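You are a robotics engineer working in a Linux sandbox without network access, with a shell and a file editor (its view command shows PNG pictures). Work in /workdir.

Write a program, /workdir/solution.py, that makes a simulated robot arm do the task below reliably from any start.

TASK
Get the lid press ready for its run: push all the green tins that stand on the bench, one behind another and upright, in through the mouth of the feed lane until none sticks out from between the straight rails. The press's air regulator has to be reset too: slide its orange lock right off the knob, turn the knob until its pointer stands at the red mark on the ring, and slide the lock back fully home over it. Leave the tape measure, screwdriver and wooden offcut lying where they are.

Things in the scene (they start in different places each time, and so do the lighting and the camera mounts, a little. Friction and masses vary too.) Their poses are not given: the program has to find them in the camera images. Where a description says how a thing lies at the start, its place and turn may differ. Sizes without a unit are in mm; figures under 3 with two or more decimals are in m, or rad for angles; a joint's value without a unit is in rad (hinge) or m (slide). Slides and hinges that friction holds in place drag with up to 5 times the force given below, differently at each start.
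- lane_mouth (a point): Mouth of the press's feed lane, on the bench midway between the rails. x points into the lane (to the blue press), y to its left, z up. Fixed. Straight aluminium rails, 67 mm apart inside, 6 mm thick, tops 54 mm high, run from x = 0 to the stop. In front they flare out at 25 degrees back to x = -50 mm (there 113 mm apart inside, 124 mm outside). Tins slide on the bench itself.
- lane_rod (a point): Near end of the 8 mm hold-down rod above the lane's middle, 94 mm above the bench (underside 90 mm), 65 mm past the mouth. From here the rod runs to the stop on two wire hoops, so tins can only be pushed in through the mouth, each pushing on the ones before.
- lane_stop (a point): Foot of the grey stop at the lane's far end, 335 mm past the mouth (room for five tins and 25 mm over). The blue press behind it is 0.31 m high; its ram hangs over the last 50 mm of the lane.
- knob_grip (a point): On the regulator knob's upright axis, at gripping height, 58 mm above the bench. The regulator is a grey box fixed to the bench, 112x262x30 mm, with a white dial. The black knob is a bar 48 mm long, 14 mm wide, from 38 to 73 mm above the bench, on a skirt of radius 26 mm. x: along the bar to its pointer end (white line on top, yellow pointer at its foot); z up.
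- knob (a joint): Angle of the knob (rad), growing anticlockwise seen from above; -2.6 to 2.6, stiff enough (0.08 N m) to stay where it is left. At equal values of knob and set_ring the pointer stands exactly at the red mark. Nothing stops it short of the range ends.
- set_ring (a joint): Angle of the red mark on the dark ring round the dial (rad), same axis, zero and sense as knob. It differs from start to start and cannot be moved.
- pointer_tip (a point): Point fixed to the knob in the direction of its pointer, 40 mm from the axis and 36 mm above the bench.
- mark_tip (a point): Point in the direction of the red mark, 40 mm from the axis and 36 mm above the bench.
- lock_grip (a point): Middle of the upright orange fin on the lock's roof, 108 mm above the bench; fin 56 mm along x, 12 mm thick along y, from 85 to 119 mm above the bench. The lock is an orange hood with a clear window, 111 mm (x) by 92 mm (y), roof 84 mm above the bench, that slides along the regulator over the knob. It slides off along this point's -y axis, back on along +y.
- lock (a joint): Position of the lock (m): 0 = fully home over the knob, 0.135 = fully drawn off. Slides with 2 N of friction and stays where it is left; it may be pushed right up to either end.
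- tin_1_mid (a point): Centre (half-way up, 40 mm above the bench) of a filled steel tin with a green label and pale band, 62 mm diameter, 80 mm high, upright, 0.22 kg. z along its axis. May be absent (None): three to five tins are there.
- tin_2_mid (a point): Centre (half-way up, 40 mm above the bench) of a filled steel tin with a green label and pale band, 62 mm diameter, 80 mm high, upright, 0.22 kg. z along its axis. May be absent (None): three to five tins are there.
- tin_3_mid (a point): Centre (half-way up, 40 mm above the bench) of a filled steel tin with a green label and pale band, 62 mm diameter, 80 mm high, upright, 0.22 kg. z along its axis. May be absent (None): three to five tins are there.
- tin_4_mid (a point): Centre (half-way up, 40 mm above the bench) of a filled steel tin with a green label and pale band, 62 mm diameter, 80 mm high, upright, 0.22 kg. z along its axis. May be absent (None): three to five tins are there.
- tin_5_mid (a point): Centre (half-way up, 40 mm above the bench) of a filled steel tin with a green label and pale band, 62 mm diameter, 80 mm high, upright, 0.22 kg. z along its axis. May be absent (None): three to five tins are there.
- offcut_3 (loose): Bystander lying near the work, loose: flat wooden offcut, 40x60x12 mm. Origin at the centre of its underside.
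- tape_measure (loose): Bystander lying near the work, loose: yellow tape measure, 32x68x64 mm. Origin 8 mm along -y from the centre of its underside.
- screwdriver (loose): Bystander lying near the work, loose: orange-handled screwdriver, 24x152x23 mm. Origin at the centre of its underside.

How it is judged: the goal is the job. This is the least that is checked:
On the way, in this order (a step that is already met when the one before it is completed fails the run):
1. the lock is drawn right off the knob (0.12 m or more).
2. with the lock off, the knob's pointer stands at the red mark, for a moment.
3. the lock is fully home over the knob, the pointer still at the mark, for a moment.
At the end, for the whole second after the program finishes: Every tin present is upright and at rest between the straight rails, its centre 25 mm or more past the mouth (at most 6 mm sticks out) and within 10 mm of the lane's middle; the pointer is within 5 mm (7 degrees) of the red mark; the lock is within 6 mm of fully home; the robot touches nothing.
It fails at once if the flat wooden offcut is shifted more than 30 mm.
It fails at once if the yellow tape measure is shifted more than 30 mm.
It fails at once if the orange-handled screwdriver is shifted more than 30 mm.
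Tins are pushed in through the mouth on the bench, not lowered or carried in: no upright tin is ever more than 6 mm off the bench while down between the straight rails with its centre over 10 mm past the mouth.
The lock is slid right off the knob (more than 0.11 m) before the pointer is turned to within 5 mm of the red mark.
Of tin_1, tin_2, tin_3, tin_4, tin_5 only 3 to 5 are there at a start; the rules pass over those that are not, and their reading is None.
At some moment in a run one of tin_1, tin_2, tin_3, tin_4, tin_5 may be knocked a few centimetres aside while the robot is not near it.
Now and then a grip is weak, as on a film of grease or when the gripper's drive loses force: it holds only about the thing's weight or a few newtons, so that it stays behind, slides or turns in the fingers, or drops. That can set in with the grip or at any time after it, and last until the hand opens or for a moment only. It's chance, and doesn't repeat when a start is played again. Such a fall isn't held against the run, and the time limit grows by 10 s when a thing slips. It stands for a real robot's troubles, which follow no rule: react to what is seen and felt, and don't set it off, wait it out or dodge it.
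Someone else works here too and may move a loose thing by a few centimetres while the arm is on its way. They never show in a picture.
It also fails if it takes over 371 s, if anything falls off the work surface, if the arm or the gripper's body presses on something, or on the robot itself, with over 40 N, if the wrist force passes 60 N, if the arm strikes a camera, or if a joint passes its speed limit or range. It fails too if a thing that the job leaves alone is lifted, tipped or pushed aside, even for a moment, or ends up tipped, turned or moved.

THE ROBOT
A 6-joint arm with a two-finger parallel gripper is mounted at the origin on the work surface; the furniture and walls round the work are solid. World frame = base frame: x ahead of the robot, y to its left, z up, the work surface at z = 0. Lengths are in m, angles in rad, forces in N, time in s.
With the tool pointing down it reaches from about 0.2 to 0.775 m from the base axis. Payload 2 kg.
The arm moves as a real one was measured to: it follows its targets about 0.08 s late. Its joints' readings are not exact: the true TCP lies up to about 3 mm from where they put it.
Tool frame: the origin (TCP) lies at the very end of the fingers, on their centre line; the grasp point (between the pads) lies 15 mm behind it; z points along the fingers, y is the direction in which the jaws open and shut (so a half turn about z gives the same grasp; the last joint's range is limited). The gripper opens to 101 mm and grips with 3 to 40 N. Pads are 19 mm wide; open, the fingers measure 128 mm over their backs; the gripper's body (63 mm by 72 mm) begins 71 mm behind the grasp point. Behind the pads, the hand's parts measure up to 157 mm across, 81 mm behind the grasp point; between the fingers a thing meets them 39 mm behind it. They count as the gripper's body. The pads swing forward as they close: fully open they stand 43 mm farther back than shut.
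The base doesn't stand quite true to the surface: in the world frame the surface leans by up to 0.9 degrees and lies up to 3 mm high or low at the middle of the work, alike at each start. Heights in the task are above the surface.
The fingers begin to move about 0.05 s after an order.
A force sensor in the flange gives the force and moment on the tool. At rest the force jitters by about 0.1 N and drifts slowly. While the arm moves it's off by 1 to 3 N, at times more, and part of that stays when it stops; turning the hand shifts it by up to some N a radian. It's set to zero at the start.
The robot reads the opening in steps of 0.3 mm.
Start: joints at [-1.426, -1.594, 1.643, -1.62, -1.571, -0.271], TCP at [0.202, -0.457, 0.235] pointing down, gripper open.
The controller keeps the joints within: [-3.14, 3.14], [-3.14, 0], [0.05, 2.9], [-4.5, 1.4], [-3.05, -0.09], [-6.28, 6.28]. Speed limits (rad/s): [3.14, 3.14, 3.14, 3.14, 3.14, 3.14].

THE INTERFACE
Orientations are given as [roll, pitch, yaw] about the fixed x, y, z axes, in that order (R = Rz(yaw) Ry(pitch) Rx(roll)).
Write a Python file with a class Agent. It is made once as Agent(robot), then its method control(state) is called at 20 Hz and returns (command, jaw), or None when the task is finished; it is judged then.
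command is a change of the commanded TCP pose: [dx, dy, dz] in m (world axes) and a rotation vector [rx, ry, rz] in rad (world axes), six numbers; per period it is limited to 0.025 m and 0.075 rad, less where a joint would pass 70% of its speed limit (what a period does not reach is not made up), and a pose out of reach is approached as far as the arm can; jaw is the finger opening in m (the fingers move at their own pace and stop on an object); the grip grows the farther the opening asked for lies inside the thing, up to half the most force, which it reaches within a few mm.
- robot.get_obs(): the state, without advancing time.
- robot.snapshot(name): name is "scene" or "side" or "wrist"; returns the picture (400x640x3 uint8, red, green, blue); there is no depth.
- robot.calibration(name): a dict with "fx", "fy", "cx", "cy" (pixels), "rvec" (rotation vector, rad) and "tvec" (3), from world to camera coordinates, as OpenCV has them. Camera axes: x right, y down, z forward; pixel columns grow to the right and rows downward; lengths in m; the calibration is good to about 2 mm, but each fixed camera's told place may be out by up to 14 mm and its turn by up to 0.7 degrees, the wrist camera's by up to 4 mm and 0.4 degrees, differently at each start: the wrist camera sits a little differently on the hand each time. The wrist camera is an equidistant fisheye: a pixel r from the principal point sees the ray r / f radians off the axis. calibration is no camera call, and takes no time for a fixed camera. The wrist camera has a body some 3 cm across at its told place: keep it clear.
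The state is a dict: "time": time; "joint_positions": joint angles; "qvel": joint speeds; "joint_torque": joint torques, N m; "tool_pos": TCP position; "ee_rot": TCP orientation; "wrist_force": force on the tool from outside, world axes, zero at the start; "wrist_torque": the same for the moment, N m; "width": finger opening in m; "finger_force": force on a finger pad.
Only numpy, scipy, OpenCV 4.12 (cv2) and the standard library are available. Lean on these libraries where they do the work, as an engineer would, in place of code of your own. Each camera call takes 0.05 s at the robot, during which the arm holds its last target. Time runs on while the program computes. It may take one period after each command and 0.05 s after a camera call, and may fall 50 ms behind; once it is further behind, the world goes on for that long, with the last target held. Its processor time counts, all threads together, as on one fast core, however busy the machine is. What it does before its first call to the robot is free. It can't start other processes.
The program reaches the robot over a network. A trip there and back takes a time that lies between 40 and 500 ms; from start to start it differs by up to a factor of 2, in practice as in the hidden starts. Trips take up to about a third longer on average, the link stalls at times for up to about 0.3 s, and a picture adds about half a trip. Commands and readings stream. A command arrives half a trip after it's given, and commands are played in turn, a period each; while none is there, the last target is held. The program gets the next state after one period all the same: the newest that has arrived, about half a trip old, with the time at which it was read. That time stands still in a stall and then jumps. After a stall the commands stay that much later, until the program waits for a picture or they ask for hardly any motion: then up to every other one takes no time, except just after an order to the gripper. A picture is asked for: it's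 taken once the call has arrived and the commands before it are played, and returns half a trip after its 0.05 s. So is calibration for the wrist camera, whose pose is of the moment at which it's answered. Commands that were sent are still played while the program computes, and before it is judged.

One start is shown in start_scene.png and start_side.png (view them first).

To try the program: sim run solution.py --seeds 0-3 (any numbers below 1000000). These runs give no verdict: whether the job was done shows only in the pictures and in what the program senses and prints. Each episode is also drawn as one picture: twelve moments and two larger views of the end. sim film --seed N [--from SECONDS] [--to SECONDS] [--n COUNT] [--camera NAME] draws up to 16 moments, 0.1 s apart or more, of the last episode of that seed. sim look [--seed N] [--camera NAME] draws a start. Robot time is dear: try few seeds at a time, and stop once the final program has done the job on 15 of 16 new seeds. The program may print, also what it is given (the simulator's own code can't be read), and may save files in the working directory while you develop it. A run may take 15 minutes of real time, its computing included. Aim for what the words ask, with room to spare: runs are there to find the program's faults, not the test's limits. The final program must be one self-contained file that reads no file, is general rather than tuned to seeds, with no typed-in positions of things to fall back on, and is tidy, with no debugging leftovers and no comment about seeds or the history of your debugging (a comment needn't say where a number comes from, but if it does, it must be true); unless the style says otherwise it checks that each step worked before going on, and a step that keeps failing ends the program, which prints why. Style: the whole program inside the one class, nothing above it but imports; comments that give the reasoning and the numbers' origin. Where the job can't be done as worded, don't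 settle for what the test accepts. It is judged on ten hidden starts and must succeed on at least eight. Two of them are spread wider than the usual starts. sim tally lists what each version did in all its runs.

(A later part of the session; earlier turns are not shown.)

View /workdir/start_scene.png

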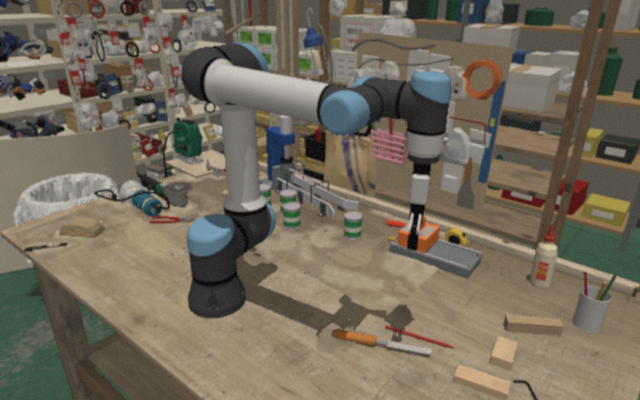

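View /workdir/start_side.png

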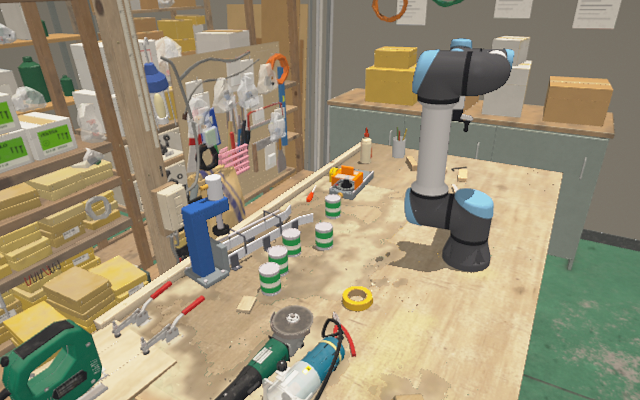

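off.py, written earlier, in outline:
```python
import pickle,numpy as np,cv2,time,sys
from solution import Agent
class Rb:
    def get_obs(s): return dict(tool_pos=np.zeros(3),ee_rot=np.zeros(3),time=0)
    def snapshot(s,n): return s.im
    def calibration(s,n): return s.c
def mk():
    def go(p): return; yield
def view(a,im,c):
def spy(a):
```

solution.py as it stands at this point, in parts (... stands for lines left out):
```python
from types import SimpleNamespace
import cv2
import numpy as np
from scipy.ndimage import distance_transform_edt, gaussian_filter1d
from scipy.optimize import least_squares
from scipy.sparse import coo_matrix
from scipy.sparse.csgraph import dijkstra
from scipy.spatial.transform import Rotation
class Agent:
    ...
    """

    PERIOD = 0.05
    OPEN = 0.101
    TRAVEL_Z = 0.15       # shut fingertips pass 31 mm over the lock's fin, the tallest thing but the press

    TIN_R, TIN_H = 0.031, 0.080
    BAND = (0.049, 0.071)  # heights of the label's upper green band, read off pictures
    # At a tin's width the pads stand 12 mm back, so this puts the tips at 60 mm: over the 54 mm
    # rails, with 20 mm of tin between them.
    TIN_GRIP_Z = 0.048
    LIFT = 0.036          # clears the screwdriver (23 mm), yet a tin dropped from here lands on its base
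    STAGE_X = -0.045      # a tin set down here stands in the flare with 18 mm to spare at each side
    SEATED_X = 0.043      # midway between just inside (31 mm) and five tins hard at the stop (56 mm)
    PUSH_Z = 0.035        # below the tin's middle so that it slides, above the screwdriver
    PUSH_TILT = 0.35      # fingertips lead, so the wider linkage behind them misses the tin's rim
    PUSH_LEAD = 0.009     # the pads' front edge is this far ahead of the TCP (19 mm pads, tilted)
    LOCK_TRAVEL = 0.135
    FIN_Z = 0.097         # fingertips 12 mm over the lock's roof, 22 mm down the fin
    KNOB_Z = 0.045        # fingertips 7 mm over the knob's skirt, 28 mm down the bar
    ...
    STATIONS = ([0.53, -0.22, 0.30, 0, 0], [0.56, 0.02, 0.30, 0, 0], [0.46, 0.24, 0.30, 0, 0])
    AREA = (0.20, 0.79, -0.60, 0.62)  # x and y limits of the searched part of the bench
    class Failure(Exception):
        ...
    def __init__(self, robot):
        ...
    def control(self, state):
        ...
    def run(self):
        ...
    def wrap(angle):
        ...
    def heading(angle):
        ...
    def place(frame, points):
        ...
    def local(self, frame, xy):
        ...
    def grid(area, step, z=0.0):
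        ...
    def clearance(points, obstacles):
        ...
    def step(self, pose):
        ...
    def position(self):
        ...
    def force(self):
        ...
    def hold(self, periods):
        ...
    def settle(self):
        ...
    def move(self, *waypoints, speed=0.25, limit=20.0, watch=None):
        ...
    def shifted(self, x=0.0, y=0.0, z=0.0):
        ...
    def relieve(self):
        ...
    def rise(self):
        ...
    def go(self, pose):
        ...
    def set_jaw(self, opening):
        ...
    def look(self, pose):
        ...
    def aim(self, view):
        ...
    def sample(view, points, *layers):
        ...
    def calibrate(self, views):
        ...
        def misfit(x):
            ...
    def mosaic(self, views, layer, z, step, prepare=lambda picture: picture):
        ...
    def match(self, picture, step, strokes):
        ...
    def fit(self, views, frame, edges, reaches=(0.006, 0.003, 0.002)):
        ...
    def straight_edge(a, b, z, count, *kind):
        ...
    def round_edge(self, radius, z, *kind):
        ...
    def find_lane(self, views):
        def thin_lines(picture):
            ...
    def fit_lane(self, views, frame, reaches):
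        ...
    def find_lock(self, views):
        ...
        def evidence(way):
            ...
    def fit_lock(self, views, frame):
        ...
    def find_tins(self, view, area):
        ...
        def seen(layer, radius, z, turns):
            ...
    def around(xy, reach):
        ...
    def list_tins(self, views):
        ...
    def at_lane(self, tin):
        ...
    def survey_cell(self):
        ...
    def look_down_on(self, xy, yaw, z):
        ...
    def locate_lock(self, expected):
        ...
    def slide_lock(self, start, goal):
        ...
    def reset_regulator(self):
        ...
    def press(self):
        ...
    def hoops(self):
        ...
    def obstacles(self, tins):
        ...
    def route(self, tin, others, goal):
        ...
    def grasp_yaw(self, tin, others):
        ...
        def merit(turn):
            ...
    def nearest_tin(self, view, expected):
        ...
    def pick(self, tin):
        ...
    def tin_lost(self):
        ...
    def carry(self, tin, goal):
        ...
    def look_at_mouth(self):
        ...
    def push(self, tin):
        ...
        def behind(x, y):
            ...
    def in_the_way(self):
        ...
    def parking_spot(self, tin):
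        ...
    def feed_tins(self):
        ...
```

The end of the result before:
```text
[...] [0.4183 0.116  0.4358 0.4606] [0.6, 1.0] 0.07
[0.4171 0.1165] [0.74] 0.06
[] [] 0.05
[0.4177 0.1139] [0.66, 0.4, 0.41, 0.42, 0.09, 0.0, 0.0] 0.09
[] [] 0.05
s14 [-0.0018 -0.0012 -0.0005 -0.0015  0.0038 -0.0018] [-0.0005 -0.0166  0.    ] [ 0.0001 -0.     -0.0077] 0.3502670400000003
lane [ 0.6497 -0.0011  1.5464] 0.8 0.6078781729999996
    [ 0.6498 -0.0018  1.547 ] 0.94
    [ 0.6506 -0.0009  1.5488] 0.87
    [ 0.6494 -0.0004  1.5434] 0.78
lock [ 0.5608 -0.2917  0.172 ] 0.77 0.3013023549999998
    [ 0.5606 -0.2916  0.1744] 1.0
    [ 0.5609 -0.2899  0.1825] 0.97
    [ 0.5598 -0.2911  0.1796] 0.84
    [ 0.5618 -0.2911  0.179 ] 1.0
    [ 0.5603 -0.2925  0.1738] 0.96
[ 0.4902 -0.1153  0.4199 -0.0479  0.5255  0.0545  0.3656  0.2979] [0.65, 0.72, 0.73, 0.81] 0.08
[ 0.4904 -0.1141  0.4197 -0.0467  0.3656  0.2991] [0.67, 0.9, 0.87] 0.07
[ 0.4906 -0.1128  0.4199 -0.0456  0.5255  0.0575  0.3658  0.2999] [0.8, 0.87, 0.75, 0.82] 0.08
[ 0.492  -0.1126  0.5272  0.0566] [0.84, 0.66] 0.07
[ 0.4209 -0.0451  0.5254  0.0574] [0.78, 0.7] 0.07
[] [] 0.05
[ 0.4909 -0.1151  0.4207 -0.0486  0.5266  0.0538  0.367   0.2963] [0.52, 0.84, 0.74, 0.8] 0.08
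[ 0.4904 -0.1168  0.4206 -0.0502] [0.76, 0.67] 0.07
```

```bash
cd /workdir; cat > t3.py <<'E'
from off import *
np.set_printoptions(precision=2,suppress=True,linewidth=200)
D=[]
for n in ('s1','s8','s14'):
    L,T=pickle.load(open(f'd/{n}.pkl','rb')); a=mk()
    V=[view(a,l[1],l[2]) for l in L]; a.calibrate([V[i] for i in (7,0,1,2,4)])
    for v in V: a.aim(v)
    T=[(v,a.find_tins(v,a.AREA)) for v in V]
    allt=[t for v,ts in T for t in ts]
    for v,ts in T:
        for t in ts:
            c=np.mean([u for u in allt if np.linalg.norm(u-t)<.006],axis=0)
            d=v.eye[:2]-c; lean=np.linalg.norm(d)/(v.eye[2]-.08)
            if lean<.6: continue
            d/=np.linalg.norm(d); z=np.arange(0,.085,.0005)
            pr=a.sample(v,np.c_[np.tile(c+d*.031,(len(z),1)),z][None],'green')[0][0]
            e=np.nonzero(np.diff(pr>.5))[0]*.5+.25
            if len(e)==4: D.append(e)
print(np.median(D,0),np.std(D,0),len(D))
E
python3 t3.py; rm pics/look_*; for s in $(seq 20 49); do sim look --seed $s --camera wrist; done > looks.txt; python3 - <<'E'
import cv2,numpy as np
F=[l.split()[-1] for l in open('/workdir/looks.txt')]
O=[]
for f in F:
    im=cv2.imread(f)[:,:190]; b,g,r=cv2.split(im.astype(np.float32)+8)
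    gr=np.clip(((g-np.maximum(r,b))/g-.05)/.15,0,1); w=np.clip(((r-b)/r-.58)/.16,0,1)
    O.append((im,np.uint8(np.dstack([gr*0,gr,w])*255)))
for k in (0,1): cv2.imwrite(f'/workdir/m{k}.png',np.vstack([np.hstack([o[k] for o in O[i:i+10]]) for i in (0,10,20)]))
E
```

View /workdir/m0.png

View /workdir/m1.png

```text
[11.75 30.75 46.75 71.25] [0.96 1.04 1.04 1.39] 44
```

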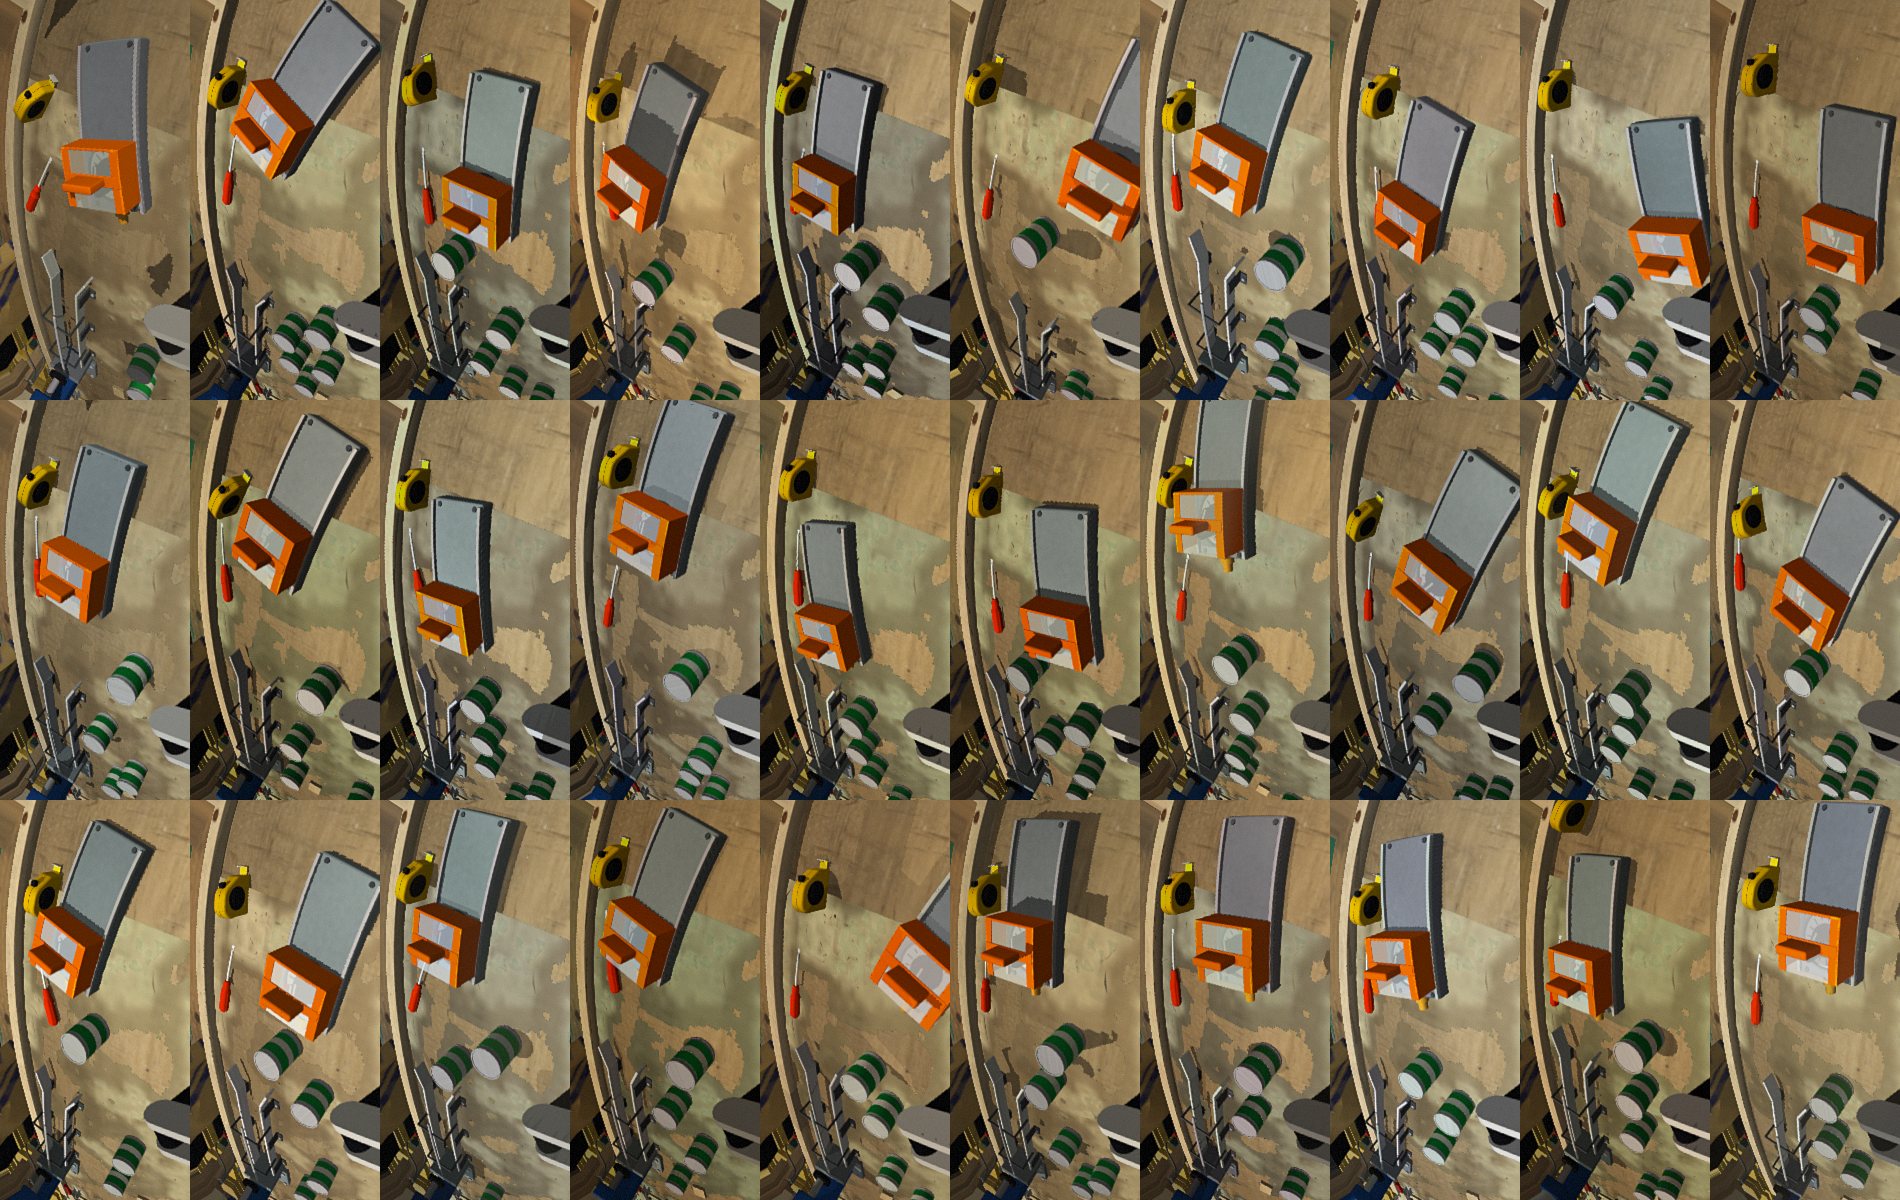

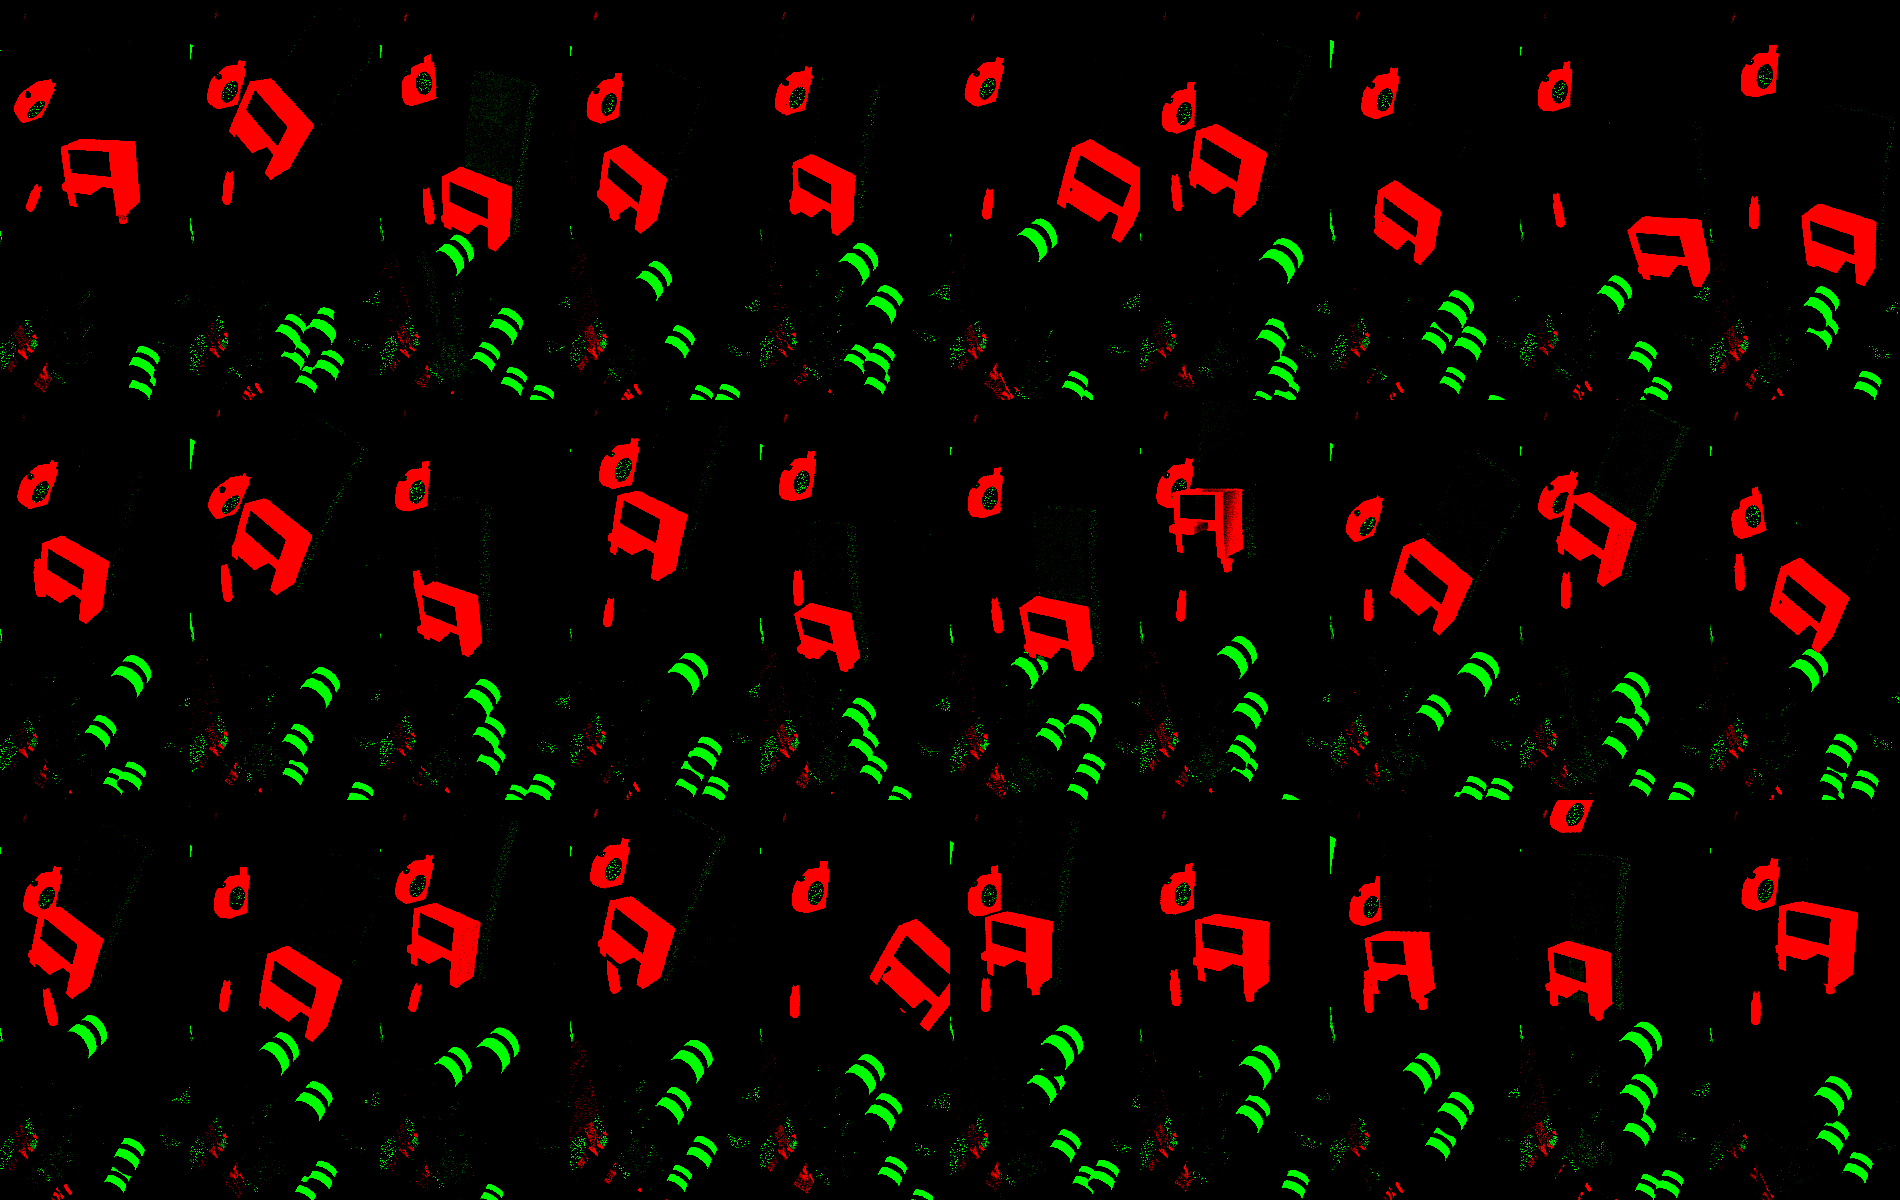

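```bash
cd /workdir; sed -i 's/BAND = (0.049, 0.071)/BAND = (0.047, 0.071)/' solution.py
cat > wrap.txt <<'E'


import pickle as _pk, time as _tm, traceback as _tb
_Base = Agent
class Agent(_Base):
    def __init__(s, robot):
        s.V=[]; s.T=[]; s.ev=[]
        np.set_printoptions(precision=4,suppress=True,linewidth=200)
        super().__init__(robot)
    def say(s,*a): print('%.1f'%s.state['time'],*a)
    def control(s,st):
        try: r=super().control(st)
        except Exception:
            print(_tb.format_exc()); r=None
        s.T.append((st,s.pose.copy(),s.jaw,s.force(),s.position()))
        if r is None:
            n='d/r_%d.pkl'%_tm.time(); print('LOG',n)
            _pk.dump(dict(V=s.V,T=s.T,cal=(s.camera_error,s.bench_rot,s.bench_origin),lane=s.lane,reg=s.regulator),open(n,'wb'))
        return r
    def look(s,pose):
        v=yield from super().look(pose); s.V.append((v.image,v.told,s.state['time'],s.pose.copy())); return v
    def survey_cell(s):
        yield from super().survey_cell(); s.say('cal',s.camera_error,s.bench_rot.as_rotvec(),s.bench_origin,'bias',s.force_bias,'\n lane',s.lane,'reg',s.regulator,'tins',np.ravel(s.tins))
    def locate_lock(s,*e):
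        r=yield from super().locate_lock(*e); s.say('lock v%d'%(len(s.V)-1),round(r[0],4),r[1]); return r
    def look_at_mouth(s):
        r=yield from super().look_at_mouth(); s.say('mouth v%d'%(len(s.V)-1),r,'left',len(s.tins)); return r
    def pick(s,t):
        r=yield from super().pick(t); s.say('pick',t,s.pose[:4],r,round(s.state['width'],4),round(s.state['finger_force'],1)); return r
    def read_dial(s,*a):
        r=yield from super().read_dial(*a); s.say('dial v%d'%(len(s.V)-1),*[np.round(x,4) for x in r]); return r
    def move(s,*a,**k):
        r=yield from super().move(*a,**k)
        if not r: s.say('  cut',s.pose,'F',s.force().round(1),'w',round(s.state['width'],4),k.get('speed'))
        return r
E
cat > go.sh <<'E'
#!/bin/bash
# usage: go.sh seed...
cat solution.py wrap.txt > dev.py
for s in "$@"; do sim run dev.py --seeds $s > out_$s.txt; cat out_$s.txt; f=$(grep -o 'd/r_[0-9]*.pkl' out_$s.txt); [ -n "$f" ] && mv $f d/run$s.pkl; done
E
chmod +x go.sh
cat > views.py <<'E'
import pickle,sys,cv2,numpy as np
D=pickle.load(open(f'd/run{sys.argv[1]}.pkl','rb')); idx=eval(sys.argv[2])
I=[]
for i in idx:
    m=D['V'][i][0][...,::-1].copy(); cv2.putText(m,'%d t=%.0f'%(i,D['V'][i][2]),(250,390),0,.7,(255,255,255),2); I.append(m)
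while len(I)%3: I.append(I[0]*0)
cv2.imwrite('m.png',np.vstack([np.hstack(I[i:i+3]) for i in range(0,len(I),3)]))
E
./go.sh 1
```

```text
seed 1: ran (46.06 s, 1.67 s of it while the program computed)
  peaks (forces smoothed over 0.04 s; joint_speed as a share of its limit): {'wrist_N': 22.67, 'joint_speed': 0.46}; upsets: ['tin_3 knocked at 41.4 s']
  printed:
    12.3 cal [ 0.0022 -0.0009 -0.0004  0.0014  0.0016  0.0006] [ 0.0017 -0.0114  0.    ] [ 0.      0.     -0.0063] bias [ 4.1042 -0.5435  0.    ] 
     lane [0.629  0.0801 1.5668] reg [ 0.4928 -0.3708 -0.1481] tins [ 0.4476 -0.1435  0.4965  0.1301  0.4432  0.038   0.3827  0.3777  0.4478  0.4754]
    16.9 lock v5 0.0003 [ 0.493  -0.3712 -0.1476]
    17.9 lock v6 -0.0 [ 0.4928 -0.3711 -0.1468]
    24.7   cut [ 0.4732 -0.5032  0.097  -0.1476  0.    ] F [-3.6 17.4  9. ] w 0.0162 0.005
    26.6 lock v7 0.1283 [ 0.4741 -0.498  -0.1484]
    30.5   cut [ 0.4735 -0.5023  0.097  -0.1476  0.    ] F [-2.8 11.5  4. ] w 0.0162 0.005
    32.3 lock v8 0.1283 [ 0.4741 -0.498  -0.1484]
    36.1   cut [ 0.4735 -0.5023  0.097  -0.1476  0.    ] F [-3.4 11.1  4.5] w 0.0162 0.005
    37.9 lock v9 0.1283 [ 0.4741 -0.4981 -0.148 ]
    42.0   cut [ 0.4734 -0.5026  0.097  -0.1476  0.    ] F [-3.1 11.9  4.7] w 0.0162 0.005
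    44.0 lock v10 0.1283 [ 0.4741 -0.498  -0.1481]
    Stopped: the lock stays at 128 mm and won't go to 135 mm
    LOG d/r_1799223195.pkl
seed 1 drawn, picture: /workdir/pics/film_5_1.png
1 run
```

```bash
cd /workdir; python3 views.py 1 "[0,4,5,7,8,10]"; cat > tr.py <<'E'
import pickle,sys,numpy as np
np.set_printoptions(precision=4,suppress=True,linewidth=200)
D=pickle.load(open(f'd/run{sys.argv[1]}.pkl','rb')); a,b=map(float,sys.argv[2:4]); k=int(sys.argv[4])
for st,pose,jaw,F,p in D['T'][::k]:
    if a<=st['time']<=b: print('%.2f'%st['time'],pose[:4],((p-pose[:3])*1000).round(1),F.round(1),st['wrist_torque'].round(2),'w %.4f ff %.1f'%(st['width'],st['finger_force']))
E
python3 tr.py 1 19.5 25.5 2
```

View /workdir/m.png

```text
19.52 [ 0.4928 -0.3711  0.1345 -0.1476] [-0.   0.   0.4] [-2.3  3.2  0.1] [ 0.   -0.    0.07] w 0.0341 ff 0.0
19.61 [ 0.4928 -0.3711  0.1322 -0.1476] [-0.   0.   2.8] [-2.4  3.5  0.3] [ 0.01 -0.    0.06] w 0.0341 ff 0.0
19.72 [ 0.4928 -0.3711  0.1284 -0.1476] [-0.   0.   6.6] [-2.5  3.6  0.3] [0.01 0.   0.07] w 0.0341 ff 0.0
19.82 [ 0.4928 -0.3711  0.1246 -0.1476] [ 0.  -0.  10.3] [-2.3  3.4  0.5] [ 0.02 -0.01  0.06] w 0.0341 ff 0.0
19.92 [ 0.4928 -0.3711  0.1208 -0.1476] [ 0.  -0.  12.5] [-2.3  3.5  0.8] [0.   0.   0.05] w 0.0341 ff 0.0
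20.02 [ 0.4928 -0.3711  0.1169 -0.1476] [ 0. -0. 13.] [-2.6  3.8  0.1] [0.02 0.   0.06] w 0.0341 ff 0.0
20.12 [ 0.4928 -0.3711  0.1132 -0.1476] [-0.   0.  12.7] [-2.7  4.3  0.6] [0.01 0.01 0.08] w 0.0341 ff 0.0
20.21 [ 0.4928 -0.3711  0.1094 -0.1476] [-0.   0.  13.3] [-2.7  4.1  0.7] [ 0.01 -0.    0.07] w 0.0341 ff 0.0
20.33 [ 0.4928 -0.3711  0.1056 -0.1476] [ 0.  -0.  12.4] [-2.4  3.9 -0.1] [-0.    0.01  0.08] w 0.0341 ff 0.0
20.42 [ 0.4928 -0.3711  0.1018 -0.1476] [ 0. -0. 13.] [-2.   4.2 -0.1] [0.   0.   0.07] w 0.0341 ff 0.0
20.52 [ 0.4928 -0.3711  0.0984 -0.1476] [ 0.  -0.  12.2] [-2.1  4.   0.8] [ 0.01 -0.01  0.07] w 0.0341 ff 0.0
20.62 [ 0.4928 -0.3711  0.097  -0.1476] [ 0.  -0.   9.8] [-2.7  2.7  0.3] [0.02 0.01 0.06] w 0.0341 ff 0.0
20.73 [ 0.4928 -0.3711  0.097  -0.1476] [-0. -0.  6.] [-2.7  3.4  0.8] [ 0.02 -0.    0.06] w 0.0341 ff 0.0
20.82 [ 0.4928 -0.3711  0.097  -0.1476] [-0.   0.   2.4] [-2.6  3.7  0.4] [0.02 0.   0.08] w 0.0341 ff 0.0
20.93 [ 0.4928 -0.3711  0.097  -0.1476] [-0.1  0.   0.4] [-2.5  3.7  0.1] [0.01 0.   0.08] w 0.0341 ff 0.0
21.02 [ 0.4928 -0.3711  0.097  -0.1476] [-0.  0. -0.] [-2.3  3.7  0.3] [ 0.02 -0.01  0.07] w 0.0247 ff 0.0
21.12 [ 0.4927 -0.3717  0.097  -0.1476] [ 0.1  0.6 -0. ] [-2.3  3.7  0.2] [ 0.02 -0.01  0.07] w 0.0162 ff 0.0
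21.23 [ 0.4923 -0.3748  0.097  -0.1476] [ 0.5  3.6 -0. ] [-2.3  3.8  0.2] [ 0.01 -0.01  0.05] w 0.0159 ff 0.0
21.32 [ 0.4916 -0.3796  0.097  -0.1476] [1.3 8.5 0. ] [-2.2  3.8  0.3] [0.01 0.01 0.07] w 0.0159 ff 0.0
21.42 [ 0.4908 -0.3845  0.097  -0.1476] [ 1.9 13.1  0. ] [-2.1  4.2  0.6] [0.07 0.   0.08] w 0.0159 ff 0.0
21.52 [ 0.4901 -0.3893  0.097  -0.1476] [ 2.4 15.9 -0. ] [-2.7 13.1  4.6] [2.8  0.15 0.1 ] w 0.0162 ff 4.1
21.63 [ 0.4894 -0.3942  0.097  -0.1476] [ 2.5 16.8 -0. ] [-3.3 12.2  4.5] [2.69 0.32 0.11] w 0.0162 ff 4.1
21.71 [ 0.4887 -0.399   0.097  -0.1476] [ 2.7 18.  -0. ] [-3.9 12.7  5. ] [2.69 0.32 0.11] w 0.0162 ff 4.0
21.82 [ 0.4879 -0.4039  0.097  -0.1476] [ 2.6 17.2  0. ] [-3.4 12.8  5.6] [2.68 0.33 0.11] w 0.0162 ff 4.0
21.92 [ 0.4872 -0.4087  0.097  -0.1476] [ 2.7 17.6  0. ] [-4.2 12.4  5. ] [2.67 0.33 0.11] w 0.0162 ff 4.1
21.99 [ 0.4865 -0.4136  0.097  -0.1476] [ 2.9 18.8  0. ] [-3.6 12.3  4.8] [2.7  0.33 0.11] w 0.0162 ff 4.1
22.12 [ 0.4858 -0.4184  0.097  -0.1476] [ 2.6 17.2  0. ] [-3.3 12.5  4.4] [2.69 0.32 0.11] w 0.0162 ff 4.1
22.20 [ 0.4851 -0.4233  0.097  -0.1476] [ 2.8 18.4  0. ] [-3.4 12.1  5.3] [2.69 0.34 0.1 ] w 0.0162 ff 4.1
22.32 [ 0.4843 -0.4281  0.097  -0.1476] [ 2.7 17.5  0.1] [-3.1 12.   5.2] [2.7  0.34 0.1 ] w 0.0162 ff 4.1
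22.43 [ 0.4836 -0.433   0.097  -0.1476] [ 2.6 16.7  0.1] [-3.4 12.4  5.3] [2.7  0.34 0.1 ] w 0.0162 ff 4.1
22.52 [ 0.4829 -0.4379  0.097  -0.1476] [ 2.6 17.1  0.1] [-3.7 12.2  5.9] [2.69 0.33 0.1 ] w 0.0162 ff 4.1
22.62 [ 0.4822 -0.4427  0.097  -0.1476] [ 2.7 17.5  0.1] [-3.3 12.5  5.7] [2.7  0.35 0.1 ] w 0.0162 ff 4.1
22.71 [ 0.4815 -0.4476  0.097  -0.1476] [ 2.8 17.9  0.1] [-3.3 12.3  5.3] [2.7  0.34 0.11] w 0.0162 ff 4.1
22.83 [ 0.4807 -0.4524  0.097  -0.1476] [ 2.6 16.7  0.1] [-3.2 12.6  5.9] [2.7  0.35 0.09] w 0.0162 ff 4.1
22.93 [ 0.48   -0.4573  0.097  -0.1476] [ 2.6 16.7  0.1] [-2.9 13.   6.3] [2.7  0.33 0.1 ] w 0.0162 ff 4.1
23.02 [ 0.4793 -0.4621  0.097  -0.1476] [ 2.7 17.5  0.1] [-3.4 13.2  5.9] [2.69 0.34 0.11] w 0.0162 ff 4.1
23.12 [ 0.4786 -0.467   0.097  -0.1476] [ 2.7 17.1  0.2] [-3.7 12.2  5.2] [2.69 0.36 0.09] w 0.0162 ff 4.1
23.23 [ 0.4778 -0.4718  0.097  -0.1476] [ 2.7 17.1  0.2] [-2.5 12.3  5.9] [2.7  0.35 0.11] w 0.0162 ff 4.1
23.33 [ 0.4771 -0.4767  0.097  -0.1476] [ 2.6 16.7  0.2] [-4.1 12.7  6.5] [2.71 0.31 0.11] w 0.0162 ff 4.1
23.43 [ 0.4764 -0.4815  0.097  -0.1476] [ 2.7 17.1  0.2] [-3.2 12.9  6.1] [2.69 0.35 0.1 ] w 0.0162 ff 4.1
23.52 [ 0.4757 -0.4864  0.097  -0.1476] [ 2.7 17.1  0.2] [-3.3 12.6  5.9] [2.69 0.34 0.11] w 0.0162 ff 4.1
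23.62 [ 0.475  -0.4912  0.097  -0.1476] [ 2.7 17.   0.2] [-3.5 11.9  6.5] [2.71 0.35 0.11] w 0.0162 ff 4.1
23.73 [ 0.4742 -0.4961  0.097  -0.1476] [ 2.7 17.   0.2] [-4.2 12.3  6. ] [2.71 0.33 0.1 ] w 0.0162 ff 4.1
23.80 [ 0.4738 -0.4991  0.097  -0.1476] [ 2.6 16.4  0.2] [-3.1 12.   6.5] [2.71 0.33 0.1 ] w 0.0162 ff 4.1
23.92 [ 0.4737 -0.4998  0.097  -0.1476] [ 1.9 11.5  0.3] [-3.6 12.1  6.5] [2.69 0.32 0.12] w 0.0162 ff 4.1
24.02 [ 0.4736 -0.5003  0.097  -0.1476] [1.3 7.1 0.3] [-3.5 12.9  6.4] [2.68 0.31 0.1 ] w 0.0162 ff 4.0
24.12 [ 0.4735 -0.5008  0.097  -0.1476] [0.7 3.4 0.3] [-3.2 11.7  7.3] [2.6  0.25 0.11] w 0.0162 ff 4.0
24.22 [ 0.4735 -0.5013  0.097  -0.1476] [0.6 2.4 0.3] [-3.4 12.6  7.2] [2.62 0.25 0.11] w 0.0162 ff 4.0
24.32 [ 0.4734 -0.5018  0.097  -0.1476] [0.6 2.4 0.3] [-3.2 12.   6.9] [2.65 0.24 0.09] w 0.0162 ff 4.0
24.43 [ 0.4733 -0.5023  0.097  -0.1476] [0.6 2.4 0.3] [-3.5 12.5  6.7] [2.63 0.24 0.09] w 0.0162 ff 4.0
24.52 [ 0.4732 -0.5028  0.097  -0.1476] [0.6 2.4 0.3] [-2.9 12.5  6.4] [2.63 0.24 0.11] w 0.0162 ff 4.0
24.62 [ 0.4732 -0.5032  0.097  -0.1476] [0.6 2.7 0.3] [-3.6 16.1  8.3] [3.73 0.36 0.1 ] w 0.0162 ff 5.6
24.73 [ 0.4735 -0.5019  0.0971 -0.1476] [0.3 1.2 0.1] [-3.8 19.2 10. ] [4.7  0.49 0.14] w 0.0162 ff 7.1
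24.82 [ 0.4738 -0.5006  0.0973 -0.1476] [-0.  -0.2 -0. ] [-4.3 21.7 11.3] [5.54 0.62 0.16] w 0.0162 ff 8.4
24.93 [ 0.4738 -0.5006  0.0973 -0.1476] [-0.  -0.4 -0. ] [-4.9 23.9 12.5] [6.34 0.74 0.18] w 0.0165 ff 9.6
25.02 [ 0.4738 -0.5006  0.0973 -0.1476] [ 0.1 -0.   0. ] [-3.9 17.3  8. ] [4.27 0.54 0.13] w 0.0165 ff 6.5
25.13 [ 0.4738 -0.5006  0.0973 -0.1476] [0.1 0.4 0.1] [-3.1  9.2  2.8] [1.49 0.3  0.08] w 0.0162 ff 2.2
25.23 [ 0.4738 -0.5006  0.0973 -0.1476] [0.1 0.1 0.1] [-2.4  4.3  0.6] [0.03 0.   0.08] w 0.0264 ff 0.0
25.31 [ 0.4738 -0.5006  0.0988 -0.1476] [ 0.   0.  -1.5] [-1.9  4.2  0.5] [ 0.01 -0.01  0.08] w 0.0338 ff 0.0
25.43 [ 0.4738 -0.5006  0.1062 -0.1476] [-0.  -0.  -8.9] [-2.   4.4  0.6] [ 0.01 -0.    0.09] w 0.0341 ff 0.0
```

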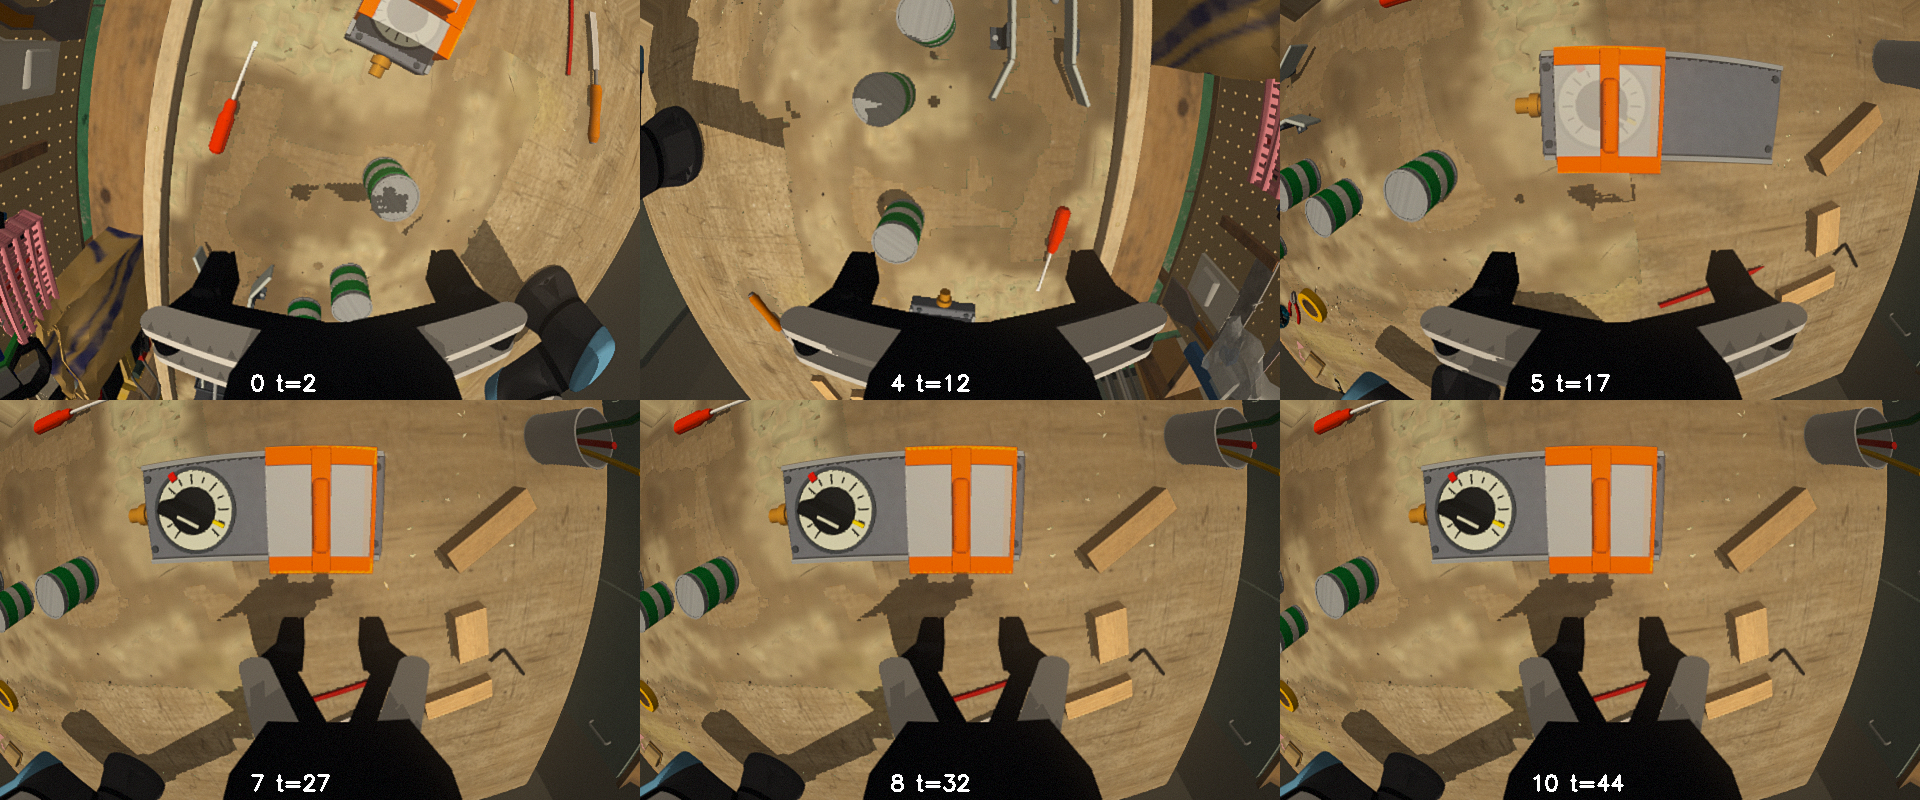

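```bash
cd /workdir; cat >> off.py <<'E'
def loadrun(n):
    D=pickle.load(open(f'd/run{n}.pkl','rb')); a=mk(); a.camera_error,a.bench_rot,a.bench_origin=D['cal']; a.lane=D['lane']; a.regulator=D['reg']
    return a,[view(a,v[0],v[1]) for v in D['V']],D
E
cat > t4.py <<'E'
from off import *
a,V,D=loadrun(1)
def ortho(v,fr,area,s,z):
    m=a.sample(v,a.place(fr,a.grid(area,s,z)),'image')[0][::-1].copy()
    k=int(round(.01/s))
    m[::k,::4]=255; m[::4,::k]=255
    return m[...,::-1]
fr=np.r_[a.place(a.regulator,[0,.0067]),a.regulator[2]]
A=ortho(V[7],fr,(-.07,.07,-.07,.07),.000125,.032)
B=ortho(V[5],fr,(-.07,.07,-.21,.07),.00025,.03)
cv2.imwrite('m.png',np.hstack([A[:1120],B[:1120]]))
im=V[7].image; print(im[77,172],im[123,216],im[95,222],im[110,195])
E
python3 t4.py
```

View /workdir/m.png

```text
[215  29  13] [230 198   0] [110 106  86] [28 23 21]
```

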